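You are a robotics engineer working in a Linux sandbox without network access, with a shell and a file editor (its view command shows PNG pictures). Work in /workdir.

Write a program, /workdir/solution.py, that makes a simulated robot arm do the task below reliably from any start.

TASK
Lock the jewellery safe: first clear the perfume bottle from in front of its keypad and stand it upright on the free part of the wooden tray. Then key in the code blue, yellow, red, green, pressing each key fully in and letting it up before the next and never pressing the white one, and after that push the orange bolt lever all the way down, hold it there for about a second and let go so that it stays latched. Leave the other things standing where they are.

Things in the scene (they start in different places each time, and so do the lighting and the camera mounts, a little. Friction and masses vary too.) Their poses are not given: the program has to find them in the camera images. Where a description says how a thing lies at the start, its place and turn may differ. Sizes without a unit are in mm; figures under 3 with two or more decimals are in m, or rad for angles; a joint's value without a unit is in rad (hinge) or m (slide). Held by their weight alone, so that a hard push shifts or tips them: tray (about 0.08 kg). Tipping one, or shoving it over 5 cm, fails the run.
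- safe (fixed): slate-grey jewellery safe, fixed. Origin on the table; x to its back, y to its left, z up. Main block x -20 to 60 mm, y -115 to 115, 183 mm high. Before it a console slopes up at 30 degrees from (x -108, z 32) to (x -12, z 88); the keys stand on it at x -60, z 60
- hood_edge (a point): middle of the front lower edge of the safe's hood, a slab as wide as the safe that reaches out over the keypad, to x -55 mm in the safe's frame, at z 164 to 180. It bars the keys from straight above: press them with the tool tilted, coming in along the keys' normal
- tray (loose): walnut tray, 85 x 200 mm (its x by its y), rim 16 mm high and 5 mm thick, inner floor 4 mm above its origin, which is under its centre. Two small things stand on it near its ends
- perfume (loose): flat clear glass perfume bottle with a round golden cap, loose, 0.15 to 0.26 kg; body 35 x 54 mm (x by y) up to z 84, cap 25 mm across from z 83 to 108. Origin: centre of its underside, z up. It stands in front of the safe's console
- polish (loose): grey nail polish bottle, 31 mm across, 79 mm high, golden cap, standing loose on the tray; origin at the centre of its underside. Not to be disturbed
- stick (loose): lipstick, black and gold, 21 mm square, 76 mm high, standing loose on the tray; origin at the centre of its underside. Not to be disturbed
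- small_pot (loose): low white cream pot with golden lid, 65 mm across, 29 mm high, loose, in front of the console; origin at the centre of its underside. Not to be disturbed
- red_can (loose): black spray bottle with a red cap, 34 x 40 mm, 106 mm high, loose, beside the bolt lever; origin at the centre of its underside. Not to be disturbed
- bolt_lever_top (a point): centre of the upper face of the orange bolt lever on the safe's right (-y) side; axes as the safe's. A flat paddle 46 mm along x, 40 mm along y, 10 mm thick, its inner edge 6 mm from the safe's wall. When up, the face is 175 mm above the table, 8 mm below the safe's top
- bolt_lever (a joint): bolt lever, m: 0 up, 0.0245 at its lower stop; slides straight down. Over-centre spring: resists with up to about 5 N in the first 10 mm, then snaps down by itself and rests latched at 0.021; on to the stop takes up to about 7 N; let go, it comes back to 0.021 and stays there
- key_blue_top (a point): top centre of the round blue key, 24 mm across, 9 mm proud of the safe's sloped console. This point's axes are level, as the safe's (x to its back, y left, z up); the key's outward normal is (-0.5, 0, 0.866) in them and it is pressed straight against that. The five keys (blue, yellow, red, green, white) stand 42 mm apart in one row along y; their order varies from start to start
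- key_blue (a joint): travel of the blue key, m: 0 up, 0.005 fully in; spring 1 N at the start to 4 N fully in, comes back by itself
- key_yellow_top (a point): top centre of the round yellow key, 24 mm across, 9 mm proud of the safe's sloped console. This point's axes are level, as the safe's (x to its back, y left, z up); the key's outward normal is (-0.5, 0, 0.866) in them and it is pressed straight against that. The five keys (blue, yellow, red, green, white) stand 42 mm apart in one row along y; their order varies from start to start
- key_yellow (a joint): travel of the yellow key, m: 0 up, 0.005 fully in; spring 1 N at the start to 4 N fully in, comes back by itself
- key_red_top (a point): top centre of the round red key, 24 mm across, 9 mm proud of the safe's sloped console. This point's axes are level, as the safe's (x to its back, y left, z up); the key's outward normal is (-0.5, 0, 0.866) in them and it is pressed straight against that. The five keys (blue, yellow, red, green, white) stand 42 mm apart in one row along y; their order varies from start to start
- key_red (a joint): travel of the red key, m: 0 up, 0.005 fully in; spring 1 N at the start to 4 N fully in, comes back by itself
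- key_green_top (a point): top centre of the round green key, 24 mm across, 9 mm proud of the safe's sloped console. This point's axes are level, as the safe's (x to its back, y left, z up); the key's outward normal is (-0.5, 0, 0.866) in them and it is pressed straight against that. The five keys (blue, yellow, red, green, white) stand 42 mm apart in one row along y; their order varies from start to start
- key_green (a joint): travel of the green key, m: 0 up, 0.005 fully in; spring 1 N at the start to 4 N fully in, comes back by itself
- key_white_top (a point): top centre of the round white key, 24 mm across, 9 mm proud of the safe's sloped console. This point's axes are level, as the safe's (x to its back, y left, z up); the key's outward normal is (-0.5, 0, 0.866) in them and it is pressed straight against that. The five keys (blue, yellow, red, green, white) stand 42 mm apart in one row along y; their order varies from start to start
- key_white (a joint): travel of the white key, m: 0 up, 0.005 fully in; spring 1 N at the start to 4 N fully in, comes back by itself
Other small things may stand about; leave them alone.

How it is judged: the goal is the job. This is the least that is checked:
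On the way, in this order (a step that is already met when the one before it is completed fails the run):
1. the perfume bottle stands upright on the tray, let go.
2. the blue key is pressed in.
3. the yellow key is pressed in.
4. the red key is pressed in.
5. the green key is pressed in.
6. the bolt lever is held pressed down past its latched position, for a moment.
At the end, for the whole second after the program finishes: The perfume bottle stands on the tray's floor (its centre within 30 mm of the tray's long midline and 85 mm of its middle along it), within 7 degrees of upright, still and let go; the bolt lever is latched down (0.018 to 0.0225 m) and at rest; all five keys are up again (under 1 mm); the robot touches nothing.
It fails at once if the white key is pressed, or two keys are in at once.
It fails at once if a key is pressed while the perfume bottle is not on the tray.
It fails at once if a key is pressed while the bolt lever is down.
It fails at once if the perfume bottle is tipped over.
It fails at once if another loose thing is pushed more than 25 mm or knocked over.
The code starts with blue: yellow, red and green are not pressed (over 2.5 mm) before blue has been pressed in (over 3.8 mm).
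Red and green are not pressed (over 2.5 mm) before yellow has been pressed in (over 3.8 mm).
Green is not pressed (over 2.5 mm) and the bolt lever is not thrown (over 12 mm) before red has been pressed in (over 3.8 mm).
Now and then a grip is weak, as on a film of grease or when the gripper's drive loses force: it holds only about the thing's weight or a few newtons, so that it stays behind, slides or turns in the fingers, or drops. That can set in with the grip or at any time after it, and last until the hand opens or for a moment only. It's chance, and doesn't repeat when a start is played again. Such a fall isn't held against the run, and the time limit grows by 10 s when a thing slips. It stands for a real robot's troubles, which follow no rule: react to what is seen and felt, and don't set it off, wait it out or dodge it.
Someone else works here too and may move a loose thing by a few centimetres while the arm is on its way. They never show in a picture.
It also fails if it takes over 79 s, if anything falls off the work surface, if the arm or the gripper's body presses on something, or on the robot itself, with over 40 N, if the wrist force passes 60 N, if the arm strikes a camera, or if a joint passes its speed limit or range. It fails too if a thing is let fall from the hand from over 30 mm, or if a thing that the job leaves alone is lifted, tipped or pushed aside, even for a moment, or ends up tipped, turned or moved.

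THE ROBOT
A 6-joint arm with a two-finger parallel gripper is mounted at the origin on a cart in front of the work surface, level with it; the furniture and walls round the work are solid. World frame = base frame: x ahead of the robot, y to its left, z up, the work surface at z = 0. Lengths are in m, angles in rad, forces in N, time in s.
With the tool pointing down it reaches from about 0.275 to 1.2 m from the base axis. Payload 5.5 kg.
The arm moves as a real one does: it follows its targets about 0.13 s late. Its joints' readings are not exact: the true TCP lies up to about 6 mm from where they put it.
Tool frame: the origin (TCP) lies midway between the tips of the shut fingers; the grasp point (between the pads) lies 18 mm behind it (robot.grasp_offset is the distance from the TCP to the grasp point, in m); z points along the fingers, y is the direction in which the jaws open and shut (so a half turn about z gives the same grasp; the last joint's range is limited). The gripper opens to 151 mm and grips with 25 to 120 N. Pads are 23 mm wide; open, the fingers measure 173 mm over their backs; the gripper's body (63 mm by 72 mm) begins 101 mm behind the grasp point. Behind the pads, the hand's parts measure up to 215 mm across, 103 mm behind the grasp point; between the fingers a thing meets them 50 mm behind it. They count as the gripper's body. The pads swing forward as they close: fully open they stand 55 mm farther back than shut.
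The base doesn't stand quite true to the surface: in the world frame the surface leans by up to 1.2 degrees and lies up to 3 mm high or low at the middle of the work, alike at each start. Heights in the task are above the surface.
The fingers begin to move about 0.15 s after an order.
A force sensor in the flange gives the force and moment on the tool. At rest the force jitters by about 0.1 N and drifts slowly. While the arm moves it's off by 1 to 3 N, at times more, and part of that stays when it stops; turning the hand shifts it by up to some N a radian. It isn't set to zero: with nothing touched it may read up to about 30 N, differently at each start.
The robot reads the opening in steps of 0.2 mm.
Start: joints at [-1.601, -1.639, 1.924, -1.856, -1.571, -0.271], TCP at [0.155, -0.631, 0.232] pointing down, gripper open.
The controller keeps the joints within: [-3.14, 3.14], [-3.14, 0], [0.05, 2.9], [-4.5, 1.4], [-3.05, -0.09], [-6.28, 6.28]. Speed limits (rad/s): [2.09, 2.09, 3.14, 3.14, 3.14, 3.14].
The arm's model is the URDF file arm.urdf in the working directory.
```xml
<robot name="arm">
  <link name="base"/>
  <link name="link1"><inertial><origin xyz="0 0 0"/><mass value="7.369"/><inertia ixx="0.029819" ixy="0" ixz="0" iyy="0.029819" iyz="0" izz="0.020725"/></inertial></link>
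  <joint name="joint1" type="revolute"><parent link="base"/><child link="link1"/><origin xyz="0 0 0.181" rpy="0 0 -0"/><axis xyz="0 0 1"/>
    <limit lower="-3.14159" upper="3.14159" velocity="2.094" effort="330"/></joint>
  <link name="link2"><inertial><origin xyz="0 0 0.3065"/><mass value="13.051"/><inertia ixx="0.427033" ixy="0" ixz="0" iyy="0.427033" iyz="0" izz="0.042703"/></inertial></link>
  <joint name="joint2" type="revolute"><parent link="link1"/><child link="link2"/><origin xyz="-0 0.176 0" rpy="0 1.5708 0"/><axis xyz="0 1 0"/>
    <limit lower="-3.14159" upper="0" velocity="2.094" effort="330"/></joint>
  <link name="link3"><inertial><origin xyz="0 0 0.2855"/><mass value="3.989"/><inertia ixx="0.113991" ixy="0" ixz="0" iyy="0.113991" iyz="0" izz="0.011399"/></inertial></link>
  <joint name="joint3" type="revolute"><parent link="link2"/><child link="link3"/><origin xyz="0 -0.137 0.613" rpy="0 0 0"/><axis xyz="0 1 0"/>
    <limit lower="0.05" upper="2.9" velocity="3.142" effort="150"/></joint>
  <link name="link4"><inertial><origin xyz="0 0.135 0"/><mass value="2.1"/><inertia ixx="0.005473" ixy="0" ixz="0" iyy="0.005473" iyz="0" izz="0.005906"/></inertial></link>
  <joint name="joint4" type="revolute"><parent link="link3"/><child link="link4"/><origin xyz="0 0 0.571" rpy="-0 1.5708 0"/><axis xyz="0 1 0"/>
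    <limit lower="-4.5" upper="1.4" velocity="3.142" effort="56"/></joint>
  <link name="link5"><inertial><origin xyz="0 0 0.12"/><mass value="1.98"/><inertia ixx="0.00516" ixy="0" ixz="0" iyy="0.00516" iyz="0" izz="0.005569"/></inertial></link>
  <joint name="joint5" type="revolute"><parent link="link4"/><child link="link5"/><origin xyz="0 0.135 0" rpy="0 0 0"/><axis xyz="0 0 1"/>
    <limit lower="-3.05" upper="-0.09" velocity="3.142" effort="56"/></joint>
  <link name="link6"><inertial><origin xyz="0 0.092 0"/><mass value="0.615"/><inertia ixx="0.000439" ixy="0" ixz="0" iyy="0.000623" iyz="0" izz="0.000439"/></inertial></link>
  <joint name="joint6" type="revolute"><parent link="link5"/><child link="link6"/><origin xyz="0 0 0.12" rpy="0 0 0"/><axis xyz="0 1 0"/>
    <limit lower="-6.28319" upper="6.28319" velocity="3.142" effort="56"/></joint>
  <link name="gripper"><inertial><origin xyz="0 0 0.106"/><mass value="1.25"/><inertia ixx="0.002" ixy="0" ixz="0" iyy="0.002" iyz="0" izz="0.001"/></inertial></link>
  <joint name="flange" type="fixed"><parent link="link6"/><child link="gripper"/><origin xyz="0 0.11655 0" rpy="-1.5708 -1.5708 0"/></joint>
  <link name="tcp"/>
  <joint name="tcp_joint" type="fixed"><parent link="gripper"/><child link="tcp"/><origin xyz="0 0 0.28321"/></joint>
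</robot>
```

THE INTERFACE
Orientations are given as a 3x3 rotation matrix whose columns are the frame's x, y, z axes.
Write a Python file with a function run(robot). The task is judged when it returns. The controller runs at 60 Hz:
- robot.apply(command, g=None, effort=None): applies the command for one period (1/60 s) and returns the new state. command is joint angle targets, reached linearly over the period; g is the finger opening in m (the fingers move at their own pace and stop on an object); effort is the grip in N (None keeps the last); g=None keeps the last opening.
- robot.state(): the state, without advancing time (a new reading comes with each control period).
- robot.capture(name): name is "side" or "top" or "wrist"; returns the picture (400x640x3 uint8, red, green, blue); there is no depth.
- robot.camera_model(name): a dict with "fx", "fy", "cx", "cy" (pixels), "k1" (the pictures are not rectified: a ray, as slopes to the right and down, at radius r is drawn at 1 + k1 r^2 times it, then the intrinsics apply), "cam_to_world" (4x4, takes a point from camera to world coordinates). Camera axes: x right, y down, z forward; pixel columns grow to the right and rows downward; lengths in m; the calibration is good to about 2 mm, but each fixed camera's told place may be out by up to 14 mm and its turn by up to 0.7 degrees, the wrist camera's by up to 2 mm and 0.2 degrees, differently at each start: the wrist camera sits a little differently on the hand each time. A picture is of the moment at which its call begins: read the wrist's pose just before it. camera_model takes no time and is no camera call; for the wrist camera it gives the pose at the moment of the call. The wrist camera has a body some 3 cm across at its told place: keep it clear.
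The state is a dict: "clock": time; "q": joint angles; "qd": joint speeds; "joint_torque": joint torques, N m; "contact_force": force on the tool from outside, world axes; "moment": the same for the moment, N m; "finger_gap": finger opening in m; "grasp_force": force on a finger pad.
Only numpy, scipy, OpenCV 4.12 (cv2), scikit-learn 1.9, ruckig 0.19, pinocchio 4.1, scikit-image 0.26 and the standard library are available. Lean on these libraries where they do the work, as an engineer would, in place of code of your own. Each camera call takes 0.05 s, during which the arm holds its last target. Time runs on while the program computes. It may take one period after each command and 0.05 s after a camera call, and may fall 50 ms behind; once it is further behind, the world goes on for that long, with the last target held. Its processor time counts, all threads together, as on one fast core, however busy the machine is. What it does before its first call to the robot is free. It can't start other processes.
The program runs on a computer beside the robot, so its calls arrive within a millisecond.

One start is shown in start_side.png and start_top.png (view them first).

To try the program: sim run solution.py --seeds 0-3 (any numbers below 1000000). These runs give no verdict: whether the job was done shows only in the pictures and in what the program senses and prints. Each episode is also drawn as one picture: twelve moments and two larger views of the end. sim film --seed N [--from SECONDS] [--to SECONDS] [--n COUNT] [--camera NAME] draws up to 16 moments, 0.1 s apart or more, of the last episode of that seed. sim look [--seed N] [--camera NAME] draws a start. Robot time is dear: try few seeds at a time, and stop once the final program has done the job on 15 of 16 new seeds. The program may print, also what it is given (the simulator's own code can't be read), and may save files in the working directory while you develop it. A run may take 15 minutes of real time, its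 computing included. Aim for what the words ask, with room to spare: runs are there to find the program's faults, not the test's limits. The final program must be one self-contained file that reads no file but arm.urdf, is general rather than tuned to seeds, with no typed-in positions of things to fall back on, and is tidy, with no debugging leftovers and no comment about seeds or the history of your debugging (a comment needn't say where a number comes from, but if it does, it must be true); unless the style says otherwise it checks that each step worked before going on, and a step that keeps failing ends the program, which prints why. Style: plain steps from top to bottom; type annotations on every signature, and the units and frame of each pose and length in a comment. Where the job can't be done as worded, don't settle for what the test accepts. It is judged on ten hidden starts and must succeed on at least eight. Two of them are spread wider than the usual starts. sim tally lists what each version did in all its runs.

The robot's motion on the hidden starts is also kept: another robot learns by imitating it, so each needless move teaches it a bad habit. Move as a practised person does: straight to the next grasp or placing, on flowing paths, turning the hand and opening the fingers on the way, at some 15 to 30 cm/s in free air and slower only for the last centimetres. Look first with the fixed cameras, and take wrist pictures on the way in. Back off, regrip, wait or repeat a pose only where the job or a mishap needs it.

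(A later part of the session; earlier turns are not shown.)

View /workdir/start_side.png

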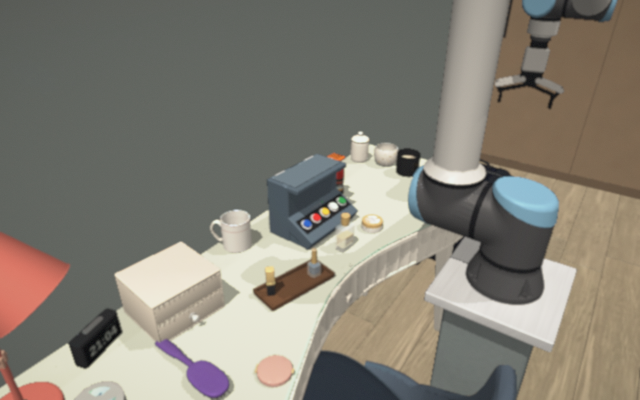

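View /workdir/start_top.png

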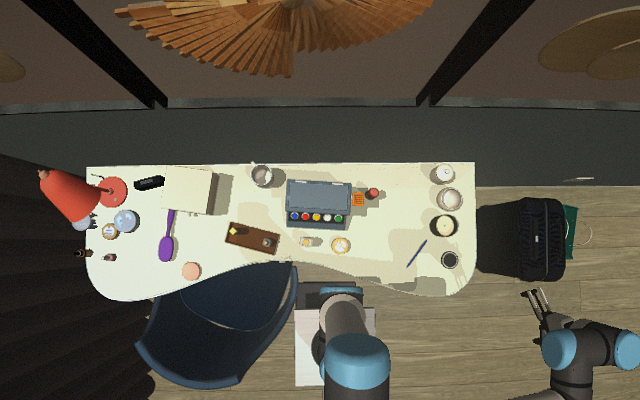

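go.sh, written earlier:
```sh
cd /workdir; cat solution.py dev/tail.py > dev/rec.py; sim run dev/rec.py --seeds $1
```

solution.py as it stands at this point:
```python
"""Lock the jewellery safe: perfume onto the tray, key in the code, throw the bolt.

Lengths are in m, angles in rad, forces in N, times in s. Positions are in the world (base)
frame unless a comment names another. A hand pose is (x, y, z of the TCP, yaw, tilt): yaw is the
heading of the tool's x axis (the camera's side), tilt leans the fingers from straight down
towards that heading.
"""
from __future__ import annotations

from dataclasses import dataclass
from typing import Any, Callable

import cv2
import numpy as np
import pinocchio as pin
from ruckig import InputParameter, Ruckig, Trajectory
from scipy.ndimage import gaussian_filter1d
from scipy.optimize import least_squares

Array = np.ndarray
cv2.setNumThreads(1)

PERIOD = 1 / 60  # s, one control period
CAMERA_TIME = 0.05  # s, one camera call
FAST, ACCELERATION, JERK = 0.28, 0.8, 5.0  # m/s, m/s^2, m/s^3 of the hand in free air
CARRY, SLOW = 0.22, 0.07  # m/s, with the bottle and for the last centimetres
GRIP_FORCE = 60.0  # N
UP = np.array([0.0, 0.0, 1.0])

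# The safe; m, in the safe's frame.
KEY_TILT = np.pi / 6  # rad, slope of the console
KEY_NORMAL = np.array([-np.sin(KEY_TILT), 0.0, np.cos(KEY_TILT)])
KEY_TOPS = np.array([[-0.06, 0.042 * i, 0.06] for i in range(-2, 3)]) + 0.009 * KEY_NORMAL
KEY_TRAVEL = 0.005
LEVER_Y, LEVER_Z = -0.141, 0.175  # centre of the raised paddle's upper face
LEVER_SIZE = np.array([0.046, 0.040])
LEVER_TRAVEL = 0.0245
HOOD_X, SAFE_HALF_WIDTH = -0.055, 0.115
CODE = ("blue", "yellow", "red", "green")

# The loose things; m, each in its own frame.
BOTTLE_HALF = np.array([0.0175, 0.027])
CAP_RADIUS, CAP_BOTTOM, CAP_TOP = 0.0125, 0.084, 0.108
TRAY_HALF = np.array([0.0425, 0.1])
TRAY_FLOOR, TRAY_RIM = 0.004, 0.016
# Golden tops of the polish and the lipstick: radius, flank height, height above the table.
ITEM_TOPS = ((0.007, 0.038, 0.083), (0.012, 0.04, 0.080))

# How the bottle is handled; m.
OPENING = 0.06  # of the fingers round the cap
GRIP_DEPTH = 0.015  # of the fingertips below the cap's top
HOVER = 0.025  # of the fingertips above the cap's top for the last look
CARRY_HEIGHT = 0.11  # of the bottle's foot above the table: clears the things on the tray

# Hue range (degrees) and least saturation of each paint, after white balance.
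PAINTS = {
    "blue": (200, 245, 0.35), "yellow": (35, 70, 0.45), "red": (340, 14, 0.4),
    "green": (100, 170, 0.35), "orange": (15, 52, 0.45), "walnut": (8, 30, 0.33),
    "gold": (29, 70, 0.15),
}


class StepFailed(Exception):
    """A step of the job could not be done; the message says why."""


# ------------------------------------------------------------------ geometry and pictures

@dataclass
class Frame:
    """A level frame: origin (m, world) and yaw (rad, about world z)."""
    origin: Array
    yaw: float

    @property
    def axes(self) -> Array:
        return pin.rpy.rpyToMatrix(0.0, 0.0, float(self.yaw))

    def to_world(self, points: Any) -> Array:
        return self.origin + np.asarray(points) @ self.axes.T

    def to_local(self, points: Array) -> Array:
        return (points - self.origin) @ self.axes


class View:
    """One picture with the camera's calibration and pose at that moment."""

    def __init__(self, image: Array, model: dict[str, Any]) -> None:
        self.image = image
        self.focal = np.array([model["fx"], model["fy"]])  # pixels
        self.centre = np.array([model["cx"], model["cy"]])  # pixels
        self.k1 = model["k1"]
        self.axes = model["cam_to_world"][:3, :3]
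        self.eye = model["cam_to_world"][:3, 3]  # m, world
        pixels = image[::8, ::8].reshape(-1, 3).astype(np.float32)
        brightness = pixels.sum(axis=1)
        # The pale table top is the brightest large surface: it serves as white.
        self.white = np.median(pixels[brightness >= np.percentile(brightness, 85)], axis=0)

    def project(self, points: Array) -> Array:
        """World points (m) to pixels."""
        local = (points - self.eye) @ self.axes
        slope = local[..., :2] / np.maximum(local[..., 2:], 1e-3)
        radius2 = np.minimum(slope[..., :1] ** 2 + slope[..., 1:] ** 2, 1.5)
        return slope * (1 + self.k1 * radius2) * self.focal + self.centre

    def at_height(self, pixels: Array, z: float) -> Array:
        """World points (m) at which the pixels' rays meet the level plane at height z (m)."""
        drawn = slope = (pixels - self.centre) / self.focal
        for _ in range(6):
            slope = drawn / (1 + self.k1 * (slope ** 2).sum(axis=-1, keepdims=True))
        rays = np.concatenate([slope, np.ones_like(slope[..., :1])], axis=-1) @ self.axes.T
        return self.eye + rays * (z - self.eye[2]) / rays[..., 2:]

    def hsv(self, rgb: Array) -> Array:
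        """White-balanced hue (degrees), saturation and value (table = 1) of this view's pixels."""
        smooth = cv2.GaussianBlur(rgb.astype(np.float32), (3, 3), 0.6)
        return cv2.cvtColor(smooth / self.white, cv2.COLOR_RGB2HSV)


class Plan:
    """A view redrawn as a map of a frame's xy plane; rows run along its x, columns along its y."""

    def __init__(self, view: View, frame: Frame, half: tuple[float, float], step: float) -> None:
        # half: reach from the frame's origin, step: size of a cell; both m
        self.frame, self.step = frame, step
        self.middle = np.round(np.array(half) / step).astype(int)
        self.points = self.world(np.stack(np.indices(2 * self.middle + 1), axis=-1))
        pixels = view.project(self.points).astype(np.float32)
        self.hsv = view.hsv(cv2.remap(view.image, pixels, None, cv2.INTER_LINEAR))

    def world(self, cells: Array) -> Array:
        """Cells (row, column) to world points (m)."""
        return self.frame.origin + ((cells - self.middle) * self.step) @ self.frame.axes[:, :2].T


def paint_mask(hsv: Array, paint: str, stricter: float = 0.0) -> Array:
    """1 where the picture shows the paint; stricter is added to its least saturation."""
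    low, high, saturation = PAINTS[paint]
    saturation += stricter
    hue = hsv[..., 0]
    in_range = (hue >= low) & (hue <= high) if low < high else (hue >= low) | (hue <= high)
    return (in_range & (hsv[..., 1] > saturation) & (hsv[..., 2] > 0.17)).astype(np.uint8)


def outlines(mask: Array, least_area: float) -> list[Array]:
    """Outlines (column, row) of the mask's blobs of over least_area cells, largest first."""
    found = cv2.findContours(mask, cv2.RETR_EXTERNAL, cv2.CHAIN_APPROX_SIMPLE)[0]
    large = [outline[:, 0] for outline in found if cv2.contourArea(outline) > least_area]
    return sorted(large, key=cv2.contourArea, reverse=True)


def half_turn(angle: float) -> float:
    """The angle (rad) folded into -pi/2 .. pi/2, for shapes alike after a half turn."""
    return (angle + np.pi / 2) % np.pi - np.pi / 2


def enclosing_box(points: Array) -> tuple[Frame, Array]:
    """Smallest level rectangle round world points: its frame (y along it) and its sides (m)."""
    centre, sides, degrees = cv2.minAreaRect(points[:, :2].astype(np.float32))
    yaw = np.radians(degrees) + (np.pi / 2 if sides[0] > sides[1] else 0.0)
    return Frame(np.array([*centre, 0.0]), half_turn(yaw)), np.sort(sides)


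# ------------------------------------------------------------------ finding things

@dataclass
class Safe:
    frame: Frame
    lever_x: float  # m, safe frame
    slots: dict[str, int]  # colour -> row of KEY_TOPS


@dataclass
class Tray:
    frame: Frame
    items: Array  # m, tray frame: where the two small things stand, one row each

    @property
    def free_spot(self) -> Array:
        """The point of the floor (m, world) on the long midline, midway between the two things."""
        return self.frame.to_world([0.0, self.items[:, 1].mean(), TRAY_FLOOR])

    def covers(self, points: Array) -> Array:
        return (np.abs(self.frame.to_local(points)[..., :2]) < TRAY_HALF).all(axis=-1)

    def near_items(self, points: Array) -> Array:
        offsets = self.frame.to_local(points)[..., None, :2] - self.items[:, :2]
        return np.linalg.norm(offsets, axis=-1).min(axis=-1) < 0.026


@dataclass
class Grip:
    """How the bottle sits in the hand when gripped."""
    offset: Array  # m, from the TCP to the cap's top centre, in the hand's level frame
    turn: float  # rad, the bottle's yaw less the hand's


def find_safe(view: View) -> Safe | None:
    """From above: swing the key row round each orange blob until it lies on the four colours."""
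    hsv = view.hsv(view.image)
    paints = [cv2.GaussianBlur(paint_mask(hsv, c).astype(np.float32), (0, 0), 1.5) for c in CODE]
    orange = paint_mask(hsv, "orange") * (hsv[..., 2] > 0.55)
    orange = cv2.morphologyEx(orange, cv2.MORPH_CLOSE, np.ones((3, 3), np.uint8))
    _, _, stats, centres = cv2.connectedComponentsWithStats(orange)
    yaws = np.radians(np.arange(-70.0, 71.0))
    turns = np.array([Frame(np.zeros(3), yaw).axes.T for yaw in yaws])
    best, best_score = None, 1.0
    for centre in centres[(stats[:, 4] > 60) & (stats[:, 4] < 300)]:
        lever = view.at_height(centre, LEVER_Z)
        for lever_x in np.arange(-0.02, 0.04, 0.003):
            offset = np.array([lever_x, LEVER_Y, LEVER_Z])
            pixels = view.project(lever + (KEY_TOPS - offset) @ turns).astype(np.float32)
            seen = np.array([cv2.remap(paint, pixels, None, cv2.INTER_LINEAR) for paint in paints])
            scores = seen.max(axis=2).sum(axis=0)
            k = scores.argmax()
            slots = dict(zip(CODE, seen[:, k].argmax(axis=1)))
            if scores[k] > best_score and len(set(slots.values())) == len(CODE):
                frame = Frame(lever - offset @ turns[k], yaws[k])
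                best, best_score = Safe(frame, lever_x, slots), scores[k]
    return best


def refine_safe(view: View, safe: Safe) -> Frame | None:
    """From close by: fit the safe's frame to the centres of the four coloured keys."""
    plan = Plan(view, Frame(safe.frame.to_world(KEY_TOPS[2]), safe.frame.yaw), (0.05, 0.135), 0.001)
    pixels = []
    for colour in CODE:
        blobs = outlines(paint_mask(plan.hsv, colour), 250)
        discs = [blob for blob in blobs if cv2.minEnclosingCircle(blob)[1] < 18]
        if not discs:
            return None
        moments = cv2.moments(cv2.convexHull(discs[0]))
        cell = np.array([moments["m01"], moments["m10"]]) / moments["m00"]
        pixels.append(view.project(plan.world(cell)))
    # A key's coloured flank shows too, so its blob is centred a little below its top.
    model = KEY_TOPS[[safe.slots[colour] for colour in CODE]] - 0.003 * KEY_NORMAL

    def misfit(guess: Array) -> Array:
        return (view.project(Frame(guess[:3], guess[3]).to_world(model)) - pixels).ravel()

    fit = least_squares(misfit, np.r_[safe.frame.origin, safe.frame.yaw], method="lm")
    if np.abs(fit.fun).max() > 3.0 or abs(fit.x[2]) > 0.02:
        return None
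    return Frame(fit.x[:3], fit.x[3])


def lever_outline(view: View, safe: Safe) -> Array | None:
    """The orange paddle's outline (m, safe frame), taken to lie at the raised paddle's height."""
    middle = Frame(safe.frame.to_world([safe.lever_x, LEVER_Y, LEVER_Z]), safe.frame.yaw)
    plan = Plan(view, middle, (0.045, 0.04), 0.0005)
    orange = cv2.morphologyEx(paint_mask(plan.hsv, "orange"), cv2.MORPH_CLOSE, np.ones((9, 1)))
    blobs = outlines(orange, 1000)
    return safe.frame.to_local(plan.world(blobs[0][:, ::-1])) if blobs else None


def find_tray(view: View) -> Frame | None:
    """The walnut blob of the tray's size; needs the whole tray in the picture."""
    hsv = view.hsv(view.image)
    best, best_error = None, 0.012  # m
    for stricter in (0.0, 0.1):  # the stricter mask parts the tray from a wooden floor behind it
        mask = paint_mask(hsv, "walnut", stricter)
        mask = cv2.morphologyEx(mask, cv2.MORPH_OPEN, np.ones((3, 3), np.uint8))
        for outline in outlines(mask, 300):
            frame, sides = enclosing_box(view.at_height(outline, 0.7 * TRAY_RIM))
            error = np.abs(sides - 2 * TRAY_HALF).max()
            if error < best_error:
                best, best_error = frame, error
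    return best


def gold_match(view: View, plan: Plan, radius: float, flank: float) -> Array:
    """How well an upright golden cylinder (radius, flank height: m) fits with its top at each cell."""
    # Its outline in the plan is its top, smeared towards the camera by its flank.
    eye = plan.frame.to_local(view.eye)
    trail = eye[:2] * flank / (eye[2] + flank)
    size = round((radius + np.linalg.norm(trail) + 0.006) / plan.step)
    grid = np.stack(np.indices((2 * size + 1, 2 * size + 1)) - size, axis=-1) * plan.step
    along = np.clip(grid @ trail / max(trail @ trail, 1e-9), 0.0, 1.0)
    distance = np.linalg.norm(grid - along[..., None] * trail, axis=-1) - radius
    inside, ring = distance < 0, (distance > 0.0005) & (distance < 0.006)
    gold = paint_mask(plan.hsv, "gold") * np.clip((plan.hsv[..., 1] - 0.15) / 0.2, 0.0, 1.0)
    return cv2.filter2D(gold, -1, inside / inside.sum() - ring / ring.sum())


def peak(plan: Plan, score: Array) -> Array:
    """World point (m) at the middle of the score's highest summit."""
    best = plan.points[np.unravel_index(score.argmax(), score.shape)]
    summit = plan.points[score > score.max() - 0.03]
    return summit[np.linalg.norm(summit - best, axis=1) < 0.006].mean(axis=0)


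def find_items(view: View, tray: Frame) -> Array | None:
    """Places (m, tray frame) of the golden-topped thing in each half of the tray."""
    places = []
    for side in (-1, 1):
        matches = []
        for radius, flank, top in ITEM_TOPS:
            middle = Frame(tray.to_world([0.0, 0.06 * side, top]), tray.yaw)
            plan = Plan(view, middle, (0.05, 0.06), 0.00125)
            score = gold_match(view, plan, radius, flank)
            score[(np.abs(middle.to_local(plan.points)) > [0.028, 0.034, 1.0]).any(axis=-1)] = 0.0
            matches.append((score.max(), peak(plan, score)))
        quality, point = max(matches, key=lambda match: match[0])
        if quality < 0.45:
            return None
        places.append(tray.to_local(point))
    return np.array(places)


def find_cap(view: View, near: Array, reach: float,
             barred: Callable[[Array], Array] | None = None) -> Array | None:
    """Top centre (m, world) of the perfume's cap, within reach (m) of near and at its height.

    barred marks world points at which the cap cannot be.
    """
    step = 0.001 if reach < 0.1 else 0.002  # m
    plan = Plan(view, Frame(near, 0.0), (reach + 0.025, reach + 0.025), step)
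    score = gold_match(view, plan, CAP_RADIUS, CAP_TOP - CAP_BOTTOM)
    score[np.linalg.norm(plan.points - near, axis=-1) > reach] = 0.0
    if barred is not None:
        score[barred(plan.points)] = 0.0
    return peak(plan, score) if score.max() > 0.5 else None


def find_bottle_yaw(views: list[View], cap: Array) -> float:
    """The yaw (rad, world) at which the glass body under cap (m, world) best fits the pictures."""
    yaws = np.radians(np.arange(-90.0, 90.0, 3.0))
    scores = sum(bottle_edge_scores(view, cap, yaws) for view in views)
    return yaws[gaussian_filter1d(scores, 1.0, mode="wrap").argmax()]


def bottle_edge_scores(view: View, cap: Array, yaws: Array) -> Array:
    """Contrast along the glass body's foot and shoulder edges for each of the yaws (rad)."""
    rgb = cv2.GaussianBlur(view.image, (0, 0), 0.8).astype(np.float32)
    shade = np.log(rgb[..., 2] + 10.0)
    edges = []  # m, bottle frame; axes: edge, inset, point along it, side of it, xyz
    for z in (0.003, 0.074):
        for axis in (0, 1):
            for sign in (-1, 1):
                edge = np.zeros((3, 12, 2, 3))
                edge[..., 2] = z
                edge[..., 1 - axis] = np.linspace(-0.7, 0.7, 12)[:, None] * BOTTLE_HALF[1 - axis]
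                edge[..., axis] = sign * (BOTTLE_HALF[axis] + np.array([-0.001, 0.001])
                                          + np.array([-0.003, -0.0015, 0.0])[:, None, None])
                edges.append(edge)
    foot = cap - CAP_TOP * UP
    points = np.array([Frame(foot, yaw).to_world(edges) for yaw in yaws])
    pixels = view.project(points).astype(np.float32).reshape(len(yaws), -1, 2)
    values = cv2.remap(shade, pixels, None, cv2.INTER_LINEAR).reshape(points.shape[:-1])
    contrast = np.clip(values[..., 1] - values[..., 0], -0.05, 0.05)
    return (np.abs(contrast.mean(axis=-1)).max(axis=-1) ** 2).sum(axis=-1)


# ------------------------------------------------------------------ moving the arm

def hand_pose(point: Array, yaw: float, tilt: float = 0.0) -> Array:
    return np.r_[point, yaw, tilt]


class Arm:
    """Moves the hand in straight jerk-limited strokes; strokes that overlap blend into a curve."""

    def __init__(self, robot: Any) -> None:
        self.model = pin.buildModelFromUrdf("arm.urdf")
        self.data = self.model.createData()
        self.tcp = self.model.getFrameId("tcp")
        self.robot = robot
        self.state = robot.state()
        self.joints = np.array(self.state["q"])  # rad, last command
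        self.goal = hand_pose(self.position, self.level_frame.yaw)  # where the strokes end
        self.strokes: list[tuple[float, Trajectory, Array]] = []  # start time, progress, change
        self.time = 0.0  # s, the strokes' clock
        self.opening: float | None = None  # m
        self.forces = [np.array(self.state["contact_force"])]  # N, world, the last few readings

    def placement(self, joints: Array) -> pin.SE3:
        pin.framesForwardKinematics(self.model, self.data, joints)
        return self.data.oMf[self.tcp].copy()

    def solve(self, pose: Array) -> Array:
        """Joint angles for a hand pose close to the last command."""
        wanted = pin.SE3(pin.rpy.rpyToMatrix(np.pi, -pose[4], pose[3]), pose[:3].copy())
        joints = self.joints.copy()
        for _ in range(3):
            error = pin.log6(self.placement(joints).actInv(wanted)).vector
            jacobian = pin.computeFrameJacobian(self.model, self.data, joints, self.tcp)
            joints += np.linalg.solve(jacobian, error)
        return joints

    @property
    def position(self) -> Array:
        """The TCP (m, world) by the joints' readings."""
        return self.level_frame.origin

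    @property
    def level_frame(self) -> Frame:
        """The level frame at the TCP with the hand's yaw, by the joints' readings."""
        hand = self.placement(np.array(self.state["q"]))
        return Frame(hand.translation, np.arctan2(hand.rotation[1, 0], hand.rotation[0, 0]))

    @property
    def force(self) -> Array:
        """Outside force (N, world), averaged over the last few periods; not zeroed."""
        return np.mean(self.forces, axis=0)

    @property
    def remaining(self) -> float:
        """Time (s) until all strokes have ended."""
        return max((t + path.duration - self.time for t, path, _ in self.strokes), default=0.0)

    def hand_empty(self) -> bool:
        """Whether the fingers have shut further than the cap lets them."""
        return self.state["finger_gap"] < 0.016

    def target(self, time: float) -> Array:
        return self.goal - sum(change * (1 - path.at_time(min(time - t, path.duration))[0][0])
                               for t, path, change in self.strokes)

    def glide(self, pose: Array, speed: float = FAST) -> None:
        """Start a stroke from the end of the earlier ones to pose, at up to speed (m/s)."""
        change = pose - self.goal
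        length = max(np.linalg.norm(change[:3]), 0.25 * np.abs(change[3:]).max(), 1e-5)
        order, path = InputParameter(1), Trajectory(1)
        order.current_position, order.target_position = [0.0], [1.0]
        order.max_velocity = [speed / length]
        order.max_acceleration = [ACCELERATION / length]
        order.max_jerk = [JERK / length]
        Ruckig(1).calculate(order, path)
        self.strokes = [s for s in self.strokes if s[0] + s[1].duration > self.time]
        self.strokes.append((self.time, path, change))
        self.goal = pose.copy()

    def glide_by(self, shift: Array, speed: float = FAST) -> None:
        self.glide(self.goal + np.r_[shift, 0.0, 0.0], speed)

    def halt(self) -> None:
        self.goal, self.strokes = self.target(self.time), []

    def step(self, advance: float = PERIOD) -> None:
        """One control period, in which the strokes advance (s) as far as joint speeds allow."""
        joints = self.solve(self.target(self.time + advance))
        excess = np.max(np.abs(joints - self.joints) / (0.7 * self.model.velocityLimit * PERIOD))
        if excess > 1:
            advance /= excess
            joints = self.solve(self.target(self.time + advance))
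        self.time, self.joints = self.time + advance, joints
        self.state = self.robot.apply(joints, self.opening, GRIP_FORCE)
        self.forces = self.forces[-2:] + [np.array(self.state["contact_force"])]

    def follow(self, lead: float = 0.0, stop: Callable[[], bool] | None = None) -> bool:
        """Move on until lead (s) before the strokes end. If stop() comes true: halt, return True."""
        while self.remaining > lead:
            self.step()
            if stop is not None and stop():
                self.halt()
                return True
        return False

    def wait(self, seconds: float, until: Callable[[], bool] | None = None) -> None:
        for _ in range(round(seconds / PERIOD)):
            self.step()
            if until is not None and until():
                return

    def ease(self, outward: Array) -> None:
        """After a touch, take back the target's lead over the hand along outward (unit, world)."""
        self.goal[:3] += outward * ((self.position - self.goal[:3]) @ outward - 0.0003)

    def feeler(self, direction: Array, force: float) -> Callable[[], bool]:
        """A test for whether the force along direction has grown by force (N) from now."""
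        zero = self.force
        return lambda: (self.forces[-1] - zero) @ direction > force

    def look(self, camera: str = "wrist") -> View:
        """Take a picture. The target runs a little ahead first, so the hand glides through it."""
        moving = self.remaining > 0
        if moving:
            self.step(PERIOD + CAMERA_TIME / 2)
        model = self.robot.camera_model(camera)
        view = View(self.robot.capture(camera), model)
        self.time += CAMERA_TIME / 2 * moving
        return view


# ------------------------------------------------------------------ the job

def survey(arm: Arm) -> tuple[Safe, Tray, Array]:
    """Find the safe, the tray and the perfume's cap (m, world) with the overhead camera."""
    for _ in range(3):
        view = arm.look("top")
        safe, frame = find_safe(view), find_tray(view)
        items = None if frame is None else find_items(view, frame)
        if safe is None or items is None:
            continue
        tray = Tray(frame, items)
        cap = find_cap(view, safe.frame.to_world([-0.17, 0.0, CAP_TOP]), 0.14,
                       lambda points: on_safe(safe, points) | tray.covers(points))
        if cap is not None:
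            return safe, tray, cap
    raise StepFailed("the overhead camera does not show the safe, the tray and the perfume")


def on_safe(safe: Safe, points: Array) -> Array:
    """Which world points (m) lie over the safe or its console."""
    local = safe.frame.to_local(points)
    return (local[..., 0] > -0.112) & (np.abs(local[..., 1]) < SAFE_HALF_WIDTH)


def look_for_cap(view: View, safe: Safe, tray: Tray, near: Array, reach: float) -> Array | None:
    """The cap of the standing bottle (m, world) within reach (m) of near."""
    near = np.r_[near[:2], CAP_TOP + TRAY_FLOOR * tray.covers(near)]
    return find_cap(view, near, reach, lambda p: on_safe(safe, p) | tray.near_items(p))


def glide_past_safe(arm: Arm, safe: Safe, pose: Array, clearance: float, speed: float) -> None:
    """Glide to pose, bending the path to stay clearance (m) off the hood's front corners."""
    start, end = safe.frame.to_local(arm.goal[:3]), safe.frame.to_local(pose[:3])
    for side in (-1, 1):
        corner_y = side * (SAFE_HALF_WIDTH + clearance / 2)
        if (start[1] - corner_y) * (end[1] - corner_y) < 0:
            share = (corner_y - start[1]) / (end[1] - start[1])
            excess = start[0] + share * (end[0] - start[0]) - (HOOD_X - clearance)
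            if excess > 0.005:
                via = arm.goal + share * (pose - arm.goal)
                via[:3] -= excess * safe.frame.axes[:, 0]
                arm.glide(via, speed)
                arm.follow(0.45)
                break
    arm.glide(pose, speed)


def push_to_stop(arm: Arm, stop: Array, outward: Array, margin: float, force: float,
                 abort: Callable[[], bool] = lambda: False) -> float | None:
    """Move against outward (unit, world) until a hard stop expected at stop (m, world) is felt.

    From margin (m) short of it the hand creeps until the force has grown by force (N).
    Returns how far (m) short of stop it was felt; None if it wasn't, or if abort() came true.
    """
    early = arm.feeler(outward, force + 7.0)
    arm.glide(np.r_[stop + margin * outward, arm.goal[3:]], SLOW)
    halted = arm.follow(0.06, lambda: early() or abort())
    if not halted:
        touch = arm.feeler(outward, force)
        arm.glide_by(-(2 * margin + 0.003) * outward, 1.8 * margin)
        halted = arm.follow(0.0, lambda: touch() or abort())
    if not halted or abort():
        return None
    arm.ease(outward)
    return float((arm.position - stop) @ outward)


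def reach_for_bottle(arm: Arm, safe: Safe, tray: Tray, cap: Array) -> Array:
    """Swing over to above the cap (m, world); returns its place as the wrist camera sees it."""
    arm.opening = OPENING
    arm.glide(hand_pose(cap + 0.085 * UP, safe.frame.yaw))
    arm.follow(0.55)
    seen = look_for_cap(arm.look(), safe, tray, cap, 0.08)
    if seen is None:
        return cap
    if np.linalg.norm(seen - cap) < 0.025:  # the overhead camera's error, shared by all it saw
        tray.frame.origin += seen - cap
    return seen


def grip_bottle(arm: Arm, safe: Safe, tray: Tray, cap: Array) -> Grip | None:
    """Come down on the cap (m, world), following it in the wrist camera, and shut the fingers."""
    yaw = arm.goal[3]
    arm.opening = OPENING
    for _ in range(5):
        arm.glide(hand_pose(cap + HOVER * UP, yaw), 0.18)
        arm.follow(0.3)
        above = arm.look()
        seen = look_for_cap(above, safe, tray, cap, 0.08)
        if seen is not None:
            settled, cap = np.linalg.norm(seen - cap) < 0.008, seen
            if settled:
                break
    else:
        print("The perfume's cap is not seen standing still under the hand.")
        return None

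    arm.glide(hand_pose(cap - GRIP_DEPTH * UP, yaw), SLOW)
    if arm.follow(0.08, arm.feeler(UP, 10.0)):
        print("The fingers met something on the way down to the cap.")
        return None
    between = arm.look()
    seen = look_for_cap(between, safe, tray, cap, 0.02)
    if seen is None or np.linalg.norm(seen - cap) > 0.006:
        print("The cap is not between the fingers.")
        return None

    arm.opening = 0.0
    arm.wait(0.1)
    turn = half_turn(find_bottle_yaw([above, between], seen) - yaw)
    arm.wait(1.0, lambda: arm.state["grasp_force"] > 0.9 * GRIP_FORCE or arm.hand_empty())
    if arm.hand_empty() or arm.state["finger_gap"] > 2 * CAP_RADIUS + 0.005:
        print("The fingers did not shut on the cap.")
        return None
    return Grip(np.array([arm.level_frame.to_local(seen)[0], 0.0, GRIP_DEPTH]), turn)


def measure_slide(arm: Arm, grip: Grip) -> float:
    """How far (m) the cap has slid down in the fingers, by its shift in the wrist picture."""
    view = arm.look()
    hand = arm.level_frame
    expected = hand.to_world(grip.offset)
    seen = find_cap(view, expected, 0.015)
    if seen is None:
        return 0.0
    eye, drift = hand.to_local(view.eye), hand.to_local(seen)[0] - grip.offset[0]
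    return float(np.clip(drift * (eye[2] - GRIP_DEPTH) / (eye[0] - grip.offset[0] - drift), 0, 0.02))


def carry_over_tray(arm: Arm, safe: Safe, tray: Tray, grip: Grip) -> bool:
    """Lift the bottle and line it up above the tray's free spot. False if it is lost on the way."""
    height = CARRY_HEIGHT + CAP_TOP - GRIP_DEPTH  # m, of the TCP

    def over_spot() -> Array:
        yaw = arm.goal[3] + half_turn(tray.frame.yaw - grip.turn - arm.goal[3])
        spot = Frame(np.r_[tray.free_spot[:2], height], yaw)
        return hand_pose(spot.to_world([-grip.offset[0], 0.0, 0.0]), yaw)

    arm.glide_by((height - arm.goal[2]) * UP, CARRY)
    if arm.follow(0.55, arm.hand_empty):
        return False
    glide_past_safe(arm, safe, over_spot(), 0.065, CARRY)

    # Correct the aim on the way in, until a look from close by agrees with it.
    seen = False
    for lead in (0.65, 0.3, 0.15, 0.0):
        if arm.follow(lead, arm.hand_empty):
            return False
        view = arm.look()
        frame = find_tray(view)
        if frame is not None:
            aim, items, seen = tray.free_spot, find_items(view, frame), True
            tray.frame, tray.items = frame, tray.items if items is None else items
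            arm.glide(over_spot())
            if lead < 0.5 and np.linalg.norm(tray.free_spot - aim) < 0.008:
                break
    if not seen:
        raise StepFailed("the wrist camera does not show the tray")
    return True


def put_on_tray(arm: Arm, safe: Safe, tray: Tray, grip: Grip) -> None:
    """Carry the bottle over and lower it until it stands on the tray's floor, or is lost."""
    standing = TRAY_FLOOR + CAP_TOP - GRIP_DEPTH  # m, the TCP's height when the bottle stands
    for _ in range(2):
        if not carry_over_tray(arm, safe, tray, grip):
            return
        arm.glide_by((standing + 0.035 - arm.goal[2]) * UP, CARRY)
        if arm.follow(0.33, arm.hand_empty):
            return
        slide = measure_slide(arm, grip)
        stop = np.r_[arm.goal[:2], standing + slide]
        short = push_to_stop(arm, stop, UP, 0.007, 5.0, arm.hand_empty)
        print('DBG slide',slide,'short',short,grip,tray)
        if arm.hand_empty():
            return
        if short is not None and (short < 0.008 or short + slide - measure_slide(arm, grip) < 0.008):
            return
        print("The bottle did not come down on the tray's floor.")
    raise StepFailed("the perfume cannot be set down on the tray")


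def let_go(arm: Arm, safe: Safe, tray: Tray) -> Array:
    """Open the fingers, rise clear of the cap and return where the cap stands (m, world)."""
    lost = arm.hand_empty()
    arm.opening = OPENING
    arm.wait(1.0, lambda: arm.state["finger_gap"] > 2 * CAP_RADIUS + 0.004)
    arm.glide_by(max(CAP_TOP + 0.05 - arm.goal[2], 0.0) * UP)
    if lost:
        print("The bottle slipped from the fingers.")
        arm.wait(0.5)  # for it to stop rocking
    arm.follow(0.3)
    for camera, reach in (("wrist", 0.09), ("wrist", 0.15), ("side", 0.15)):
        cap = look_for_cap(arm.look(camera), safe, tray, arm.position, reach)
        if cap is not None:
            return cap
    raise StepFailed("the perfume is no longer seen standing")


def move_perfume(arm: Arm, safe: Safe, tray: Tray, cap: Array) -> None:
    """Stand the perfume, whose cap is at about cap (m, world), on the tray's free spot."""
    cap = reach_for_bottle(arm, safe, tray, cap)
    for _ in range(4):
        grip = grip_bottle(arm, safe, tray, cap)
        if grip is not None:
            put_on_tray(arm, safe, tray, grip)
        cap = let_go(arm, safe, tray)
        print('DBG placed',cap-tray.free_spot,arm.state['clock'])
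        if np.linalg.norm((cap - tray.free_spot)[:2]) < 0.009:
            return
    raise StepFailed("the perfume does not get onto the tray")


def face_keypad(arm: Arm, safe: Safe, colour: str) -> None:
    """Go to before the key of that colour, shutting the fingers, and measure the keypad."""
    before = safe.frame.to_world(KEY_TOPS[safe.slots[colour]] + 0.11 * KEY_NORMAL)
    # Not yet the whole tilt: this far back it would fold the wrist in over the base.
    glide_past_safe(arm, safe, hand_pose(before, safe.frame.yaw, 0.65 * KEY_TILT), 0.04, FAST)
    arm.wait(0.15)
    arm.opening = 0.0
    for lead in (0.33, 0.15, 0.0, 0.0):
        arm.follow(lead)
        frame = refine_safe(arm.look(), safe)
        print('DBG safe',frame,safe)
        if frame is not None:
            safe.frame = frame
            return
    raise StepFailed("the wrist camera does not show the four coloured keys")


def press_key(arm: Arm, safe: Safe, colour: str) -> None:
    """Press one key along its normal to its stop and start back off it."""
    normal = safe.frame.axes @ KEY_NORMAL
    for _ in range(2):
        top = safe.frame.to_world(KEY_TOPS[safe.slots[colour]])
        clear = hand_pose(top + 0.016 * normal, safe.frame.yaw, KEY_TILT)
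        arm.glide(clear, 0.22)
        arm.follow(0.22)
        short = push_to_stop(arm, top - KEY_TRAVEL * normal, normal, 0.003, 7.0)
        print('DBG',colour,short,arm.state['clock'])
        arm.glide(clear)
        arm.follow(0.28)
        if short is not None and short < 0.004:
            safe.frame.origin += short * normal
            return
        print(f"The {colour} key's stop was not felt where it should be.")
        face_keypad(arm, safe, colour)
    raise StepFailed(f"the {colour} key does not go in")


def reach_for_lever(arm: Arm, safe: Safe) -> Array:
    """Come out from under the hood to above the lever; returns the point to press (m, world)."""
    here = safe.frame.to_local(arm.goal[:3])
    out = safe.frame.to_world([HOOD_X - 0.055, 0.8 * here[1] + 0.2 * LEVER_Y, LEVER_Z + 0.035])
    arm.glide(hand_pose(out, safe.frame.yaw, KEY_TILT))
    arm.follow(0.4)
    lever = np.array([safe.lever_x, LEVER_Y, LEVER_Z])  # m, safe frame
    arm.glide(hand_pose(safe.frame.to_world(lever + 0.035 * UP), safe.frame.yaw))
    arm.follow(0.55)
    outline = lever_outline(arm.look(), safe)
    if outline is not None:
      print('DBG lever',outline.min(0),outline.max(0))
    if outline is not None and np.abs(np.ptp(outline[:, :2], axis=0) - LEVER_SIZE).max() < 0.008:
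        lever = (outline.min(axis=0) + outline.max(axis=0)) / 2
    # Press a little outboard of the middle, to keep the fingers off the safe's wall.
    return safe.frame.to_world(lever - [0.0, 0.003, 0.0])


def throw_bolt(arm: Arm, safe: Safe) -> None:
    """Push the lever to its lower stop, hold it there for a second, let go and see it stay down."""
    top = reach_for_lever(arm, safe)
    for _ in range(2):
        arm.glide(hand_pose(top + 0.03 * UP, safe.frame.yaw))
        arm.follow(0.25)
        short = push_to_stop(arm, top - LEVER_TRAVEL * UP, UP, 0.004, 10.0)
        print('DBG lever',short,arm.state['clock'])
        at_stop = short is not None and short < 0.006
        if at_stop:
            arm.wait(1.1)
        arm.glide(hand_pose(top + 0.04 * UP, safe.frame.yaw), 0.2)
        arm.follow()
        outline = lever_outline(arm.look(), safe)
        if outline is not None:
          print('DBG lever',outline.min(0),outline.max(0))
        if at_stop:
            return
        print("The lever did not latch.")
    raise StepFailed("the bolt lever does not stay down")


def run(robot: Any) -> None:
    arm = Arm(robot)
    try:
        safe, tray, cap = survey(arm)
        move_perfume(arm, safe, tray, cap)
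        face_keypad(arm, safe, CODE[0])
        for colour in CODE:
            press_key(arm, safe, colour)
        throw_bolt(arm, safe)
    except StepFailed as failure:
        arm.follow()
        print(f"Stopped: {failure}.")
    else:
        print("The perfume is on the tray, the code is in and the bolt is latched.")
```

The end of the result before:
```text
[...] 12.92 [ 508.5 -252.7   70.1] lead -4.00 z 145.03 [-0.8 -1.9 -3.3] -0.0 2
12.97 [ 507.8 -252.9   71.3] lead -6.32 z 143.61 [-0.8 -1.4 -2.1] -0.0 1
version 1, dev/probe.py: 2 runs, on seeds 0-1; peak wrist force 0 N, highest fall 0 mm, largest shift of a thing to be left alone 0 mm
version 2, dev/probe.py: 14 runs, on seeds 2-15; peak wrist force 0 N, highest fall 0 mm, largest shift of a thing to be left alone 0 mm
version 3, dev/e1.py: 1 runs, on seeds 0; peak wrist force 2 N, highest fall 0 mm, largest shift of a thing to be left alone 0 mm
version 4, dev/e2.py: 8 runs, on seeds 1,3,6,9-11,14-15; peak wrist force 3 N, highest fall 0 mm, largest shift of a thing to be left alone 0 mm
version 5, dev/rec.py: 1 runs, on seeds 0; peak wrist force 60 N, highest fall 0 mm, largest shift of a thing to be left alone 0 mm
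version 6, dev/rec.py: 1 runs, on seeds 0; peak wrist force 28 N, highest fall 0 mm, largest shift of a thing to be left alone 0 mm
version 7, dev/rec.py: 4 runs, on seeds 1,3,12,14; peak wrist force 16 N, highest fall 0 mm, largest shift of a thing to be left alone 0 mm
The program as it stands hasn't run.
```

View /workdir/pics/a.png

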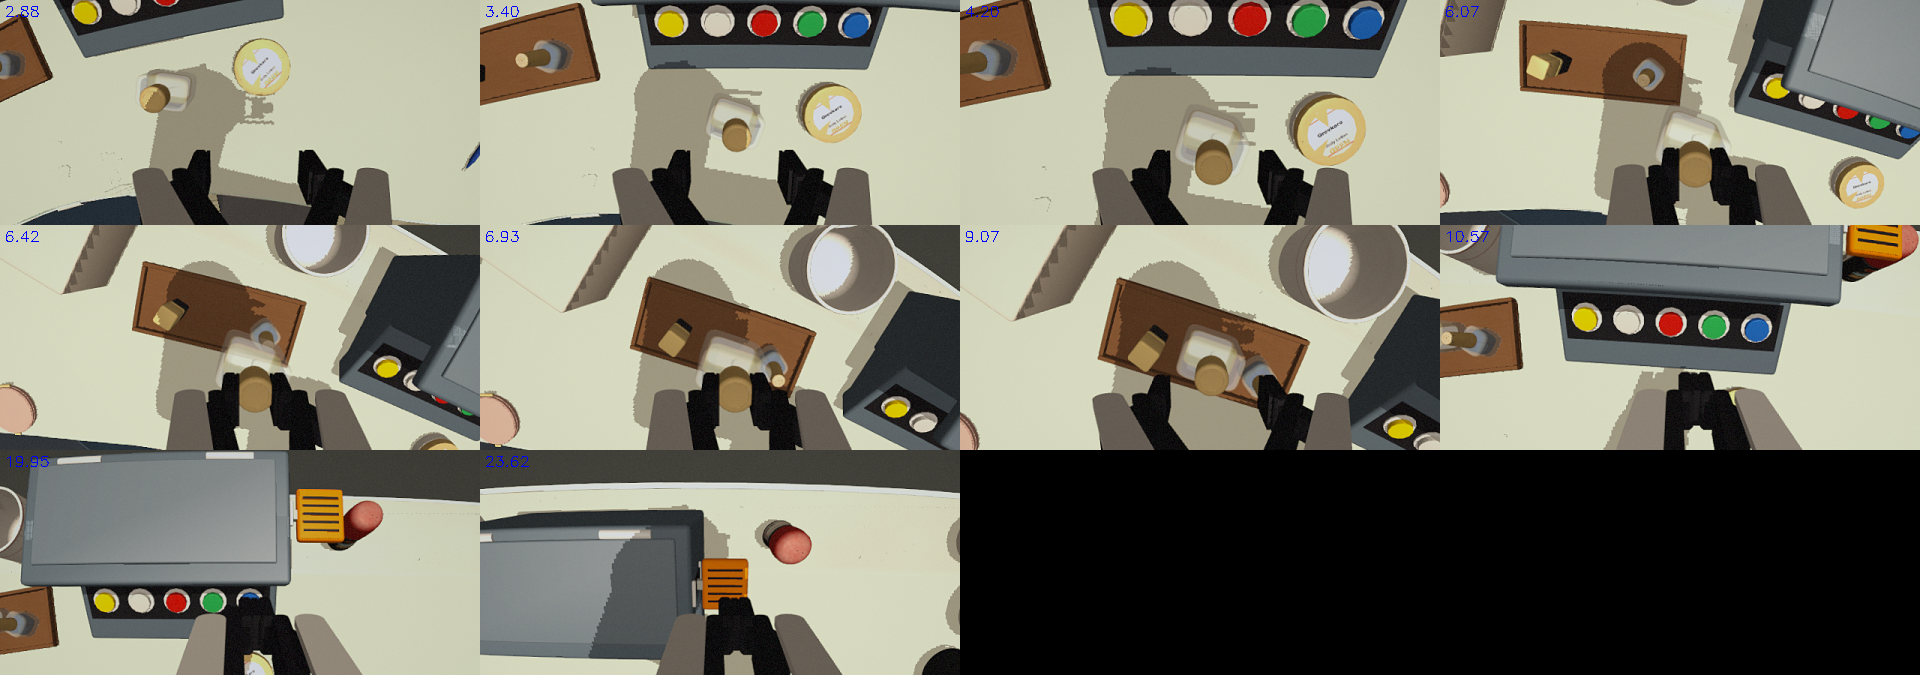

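```bash
cd /workdir; python - <<'E'
s=open('solution.py').read()
s=s.replace('''margin: float, force: float,
                 abort''','''margin: float, creep: float,
                 force: float, abort''').replace("the hand creeps until the force has grown by force (N).","the hand creeps (m/s) until the force has grown by force (N).").replace("1.8 * margin","creep")
s=s.replace("UP, 0.007, 5.0,","UP, 0.006, 0.012, 5.0,").replace("normal, 0.003, 7.0","normal, 0.003, 0.006, 7.0").replace("UP, 0.004, 10.0","UP, 0.006, 0.007, 10.0").replace("short < 0.006\n","short < 0.009\n")
s=s.replace('''        if outline is not None:
          print('DBG lever',outline.min(0),outline.max(0))
        if at_stop:
''','''        # Latched, the paddle is farther from the camera and looks nearly a tenth narrower.
        sprang_up = outline is not None and np.ptp(outline[:, 1]) > 0.965 * LEVER_SIZE[1]
        print('DBG width', outline is not None and np.ptp(outline[:, 1]))
        if at_stop and not sprang_up:
''').replace('''    if outline is not None:
      print('DBG lever',outline.min(0),outline.max(0))
''','')
s=s.replace("print('DBG slide',slide,'short',short,grip,tray)","print('DBG slide %.4f'%slide,'short',short and round(short,4),tray.items[:,1],round(grip.turn,2))").replace("print('DBG safe',frame,safe)","print('DBG safe',frame and frame.origin,frame and round(frame.yaw,2),end=' ')").replace("print('DBG',colour,short,arm.state['clock'])","print('DBG',colour,short and round(short*1e3,1),end=' ')").replace("print('DBG lever',short,arm.state['clock'])","print('DBG lever',short and round(short*1e3,1),end=' ')")
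open('solution.py','w').write(s)
E
sh dev/go.sh 100-111 | grep -v -e picture -e printed: | sed 's/DBG //g;s/(forces.*limit)//'
```

```text
seed 100: ran (26.63 s)
  peaks : {'wrist_N': 18.03, 'joint_speed': 0.48}
    slide 0.0021 short -0.0045 [-0.0594  0.0675] -0.03
    placed [0.0012 0.0006 0.108 ] 9.5833
    safe [ 0.5445 -0.0893  0.008 ] -0.66 blue -1.3 yellow 0.2 red -0.5 green 1.1 lever -0.9 width 0.03600000000000002
    The perfume is on the tray, the code is in and the bolt is latched.
    tag 3978165
seed 101: ran (26.37 s)
  peaks : {'wrist_N': 17.82, 'joint_speed': 0.41}
    slide 0.0011 short -0.004 [-0.0717  0.0407] 0.02
    placed [ 0.0013 -0.0012  0.108 ] 9.6
    safe [0.6287 0.0076 0.006 ] 0.03 blue 0.9 yellow -0.9 red 0.7 green -0.9 lever 2.9 width 0.03650000000000002
    The perfume is on the tray, the code is in and the bolt is latched.
    tag 4045354
seed 102: ran (23.97 s)
  peaks : {'wrist_N': 16.88, 'joint_speed': 0.41}
    slide 0.0019 short -0.0019 [-0.0806  0.0419] -0.42
    placed [0.0009 0.0017 0.108 ] 8.8667
    safe [0.5946 0.0356 0.0051] -0.32 blue 1.9 yellow -0.1 red 0.1 green -0.0 lever 0.6 width 0.036000000000000004
    The perfume is on the tray, the code is in and the bolt is latched.
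    tag 4374311
seed 103: ran (25.33 s)
  peaks : {'wrist_N': 16.69, 'joint_speed': 0.46}
    slide 0.0022 short -0.0042 [-0.065   0.0675] -0.3
    placed [ 0.0017 -0.0005  0.108 ] 9.8667
    safe [ 0.6233 -0.0975  0.0095] 0.07 blue -2.6 yellow 0.1 red 0.3 green 0.1 lever 1.8 width 0.03650000000000002
    The perfume is on the tray, the code is in and the bolt is latched.
    tag 4122312
seed 104: ran (25.15 s)
  peaks : {'wrist_N': 17.41, 'joint_speed': 0.39}
    slide 0.0022 short -0.0043 [-0.0717  0.0638] 0.33
    placed [0.002  0.0002 0.108 ] 9.1667
    safe [ 0.5917 -0.0392  0.0069] -0.41 blue -0.3 yellow -0.2 red -0.1 green 0.2 lever 1.0 width 0.03600000000000003
    The perfume is on the tray, the code is in and the bolt is latched.
    tag 4021549
seed 105: ran (25.12 s)
  peaks : {'wrist_N': 16.31, 'joint_speed': 0.5}
    slide 0.0013 short -0.0028 [-0.0671  0.0556] 0.09
    placed [ 0.0006 -0.002   0.108 ] 9.1333
    safe [ 0.6496 -0.0208  0.0076] 0.02 blue 0.8 yellow -1.1 red 0.3 green 0.3 lever 1.4 width 0.036500000000000005
    The perfume is on the tray, the code is in and the bolt is latched.
    tag 4189742
seed 106: ran (25.12 s)
  peaks : {'wrist_N': 17.7, 'joint_speed': 0.54}
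    slide 0.0021 short -0.003 [-0.0788  0.0413] 0.23
    placed [-0.0009 -0.002   0.108 ] 9.3
    safe [ 0.6261 -0.07    0.0083] -0.19 blue -0.8 yellow 0.2 red -0.2 green 0.0 lever 1.1 width 0.03550000000000002
    The perfume is on the tray, the code is in and the bolt is latched.
    tag 3935015
seed 107: ran (24.73 s)
  peaks : {'wrist_N': 17.31, 'joint_speed': 0.45}
    slide 0.0009 short -0.0015 [-0.0732  0.0619] -0.23
    placed [0.0014 0.0006 0.108 ] 8.8167
    safe [ 0.6198 -0.0716  0.0065] -0.21 blue 1.4 yellow -0.2 red 0.3 green -0.3 lever 1.2 width 0.036500000000000005
    The perfume is on the tray, the code is in and the bolt is latched.
    tag 4026582
seed 108: ran (23.83 s)
  peaks : {'wrist_N': 18.73, 'joint_speed': 0.58}
    slide 0.0015 short -0.0025 [-0.0679  0.0654] -0.45
    placed [0.0012 0.0013 0.108 ] 8.6833
    safe [ 0.5999 -0.0718  0.0059] -0.3 blue 0.6 yellow -0.2 red 0.0 green -0.1 lever 1.8 width 0.03600000000000003
    The perfume is on the tray, the code is in and the bolt is latched.
    tag 4116359
seed 109: ran (25.95 s)
  peaks : {'wrist_N': 17.79, 'joint_speed': 0.52}
    slide 0.0001 short -0.0026 [-0.0708  0.0712] -0.26
    placed [ 0.0015 -0.0015  0.108 ] 9.5
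    safe [ 0.6301 -0.0426  0.0094] -0.02 blue -1.9 yellow 0.3 red 0.2 green -0.3 lever 1.0 width 0.035999999999999976
    The perfume is on the tray, the code is in and the bolt is latched.
    tag 4079533
seed 110: ran (24.17 s)
  peaks : {'wrist_N': 17.22, 'joint_speed': 0.52}
    slide 0.0018 short -0.0026 [-0.0675  0.0777] 0.38
    placed [ 0.0009 -0.0015  0.108 ] 9.0
    safe [0.6185 0.0122 0.0082] -0.2 blue -1.7 yellow 0.1 red 0.1 green -0.1 lever 1.4 width 0.03650000000000003
    The perfume is on the tray, the code is in and the bolt is latched.
    tag 3980104
seed 111: ran (24.65 s)
  peaks : {'wrist_N': 16.96, 'joint_speed': 0.54}
    slide 0.0012 short -0.0029 [-0.0679  0.0713] -0.09
    placed [0.0019 0.     0.108 ] 8.7333
    safe [ 0.6024 -0.0998  0.0078] -0.22 blue -0.5 yellow 0.2 red -0.3 green 0.2 lever 1.0 width 0.036000000000000046
    The perfume is on the tray, the code is in and the bolt is latched.
    tag 4370413
12 run
```

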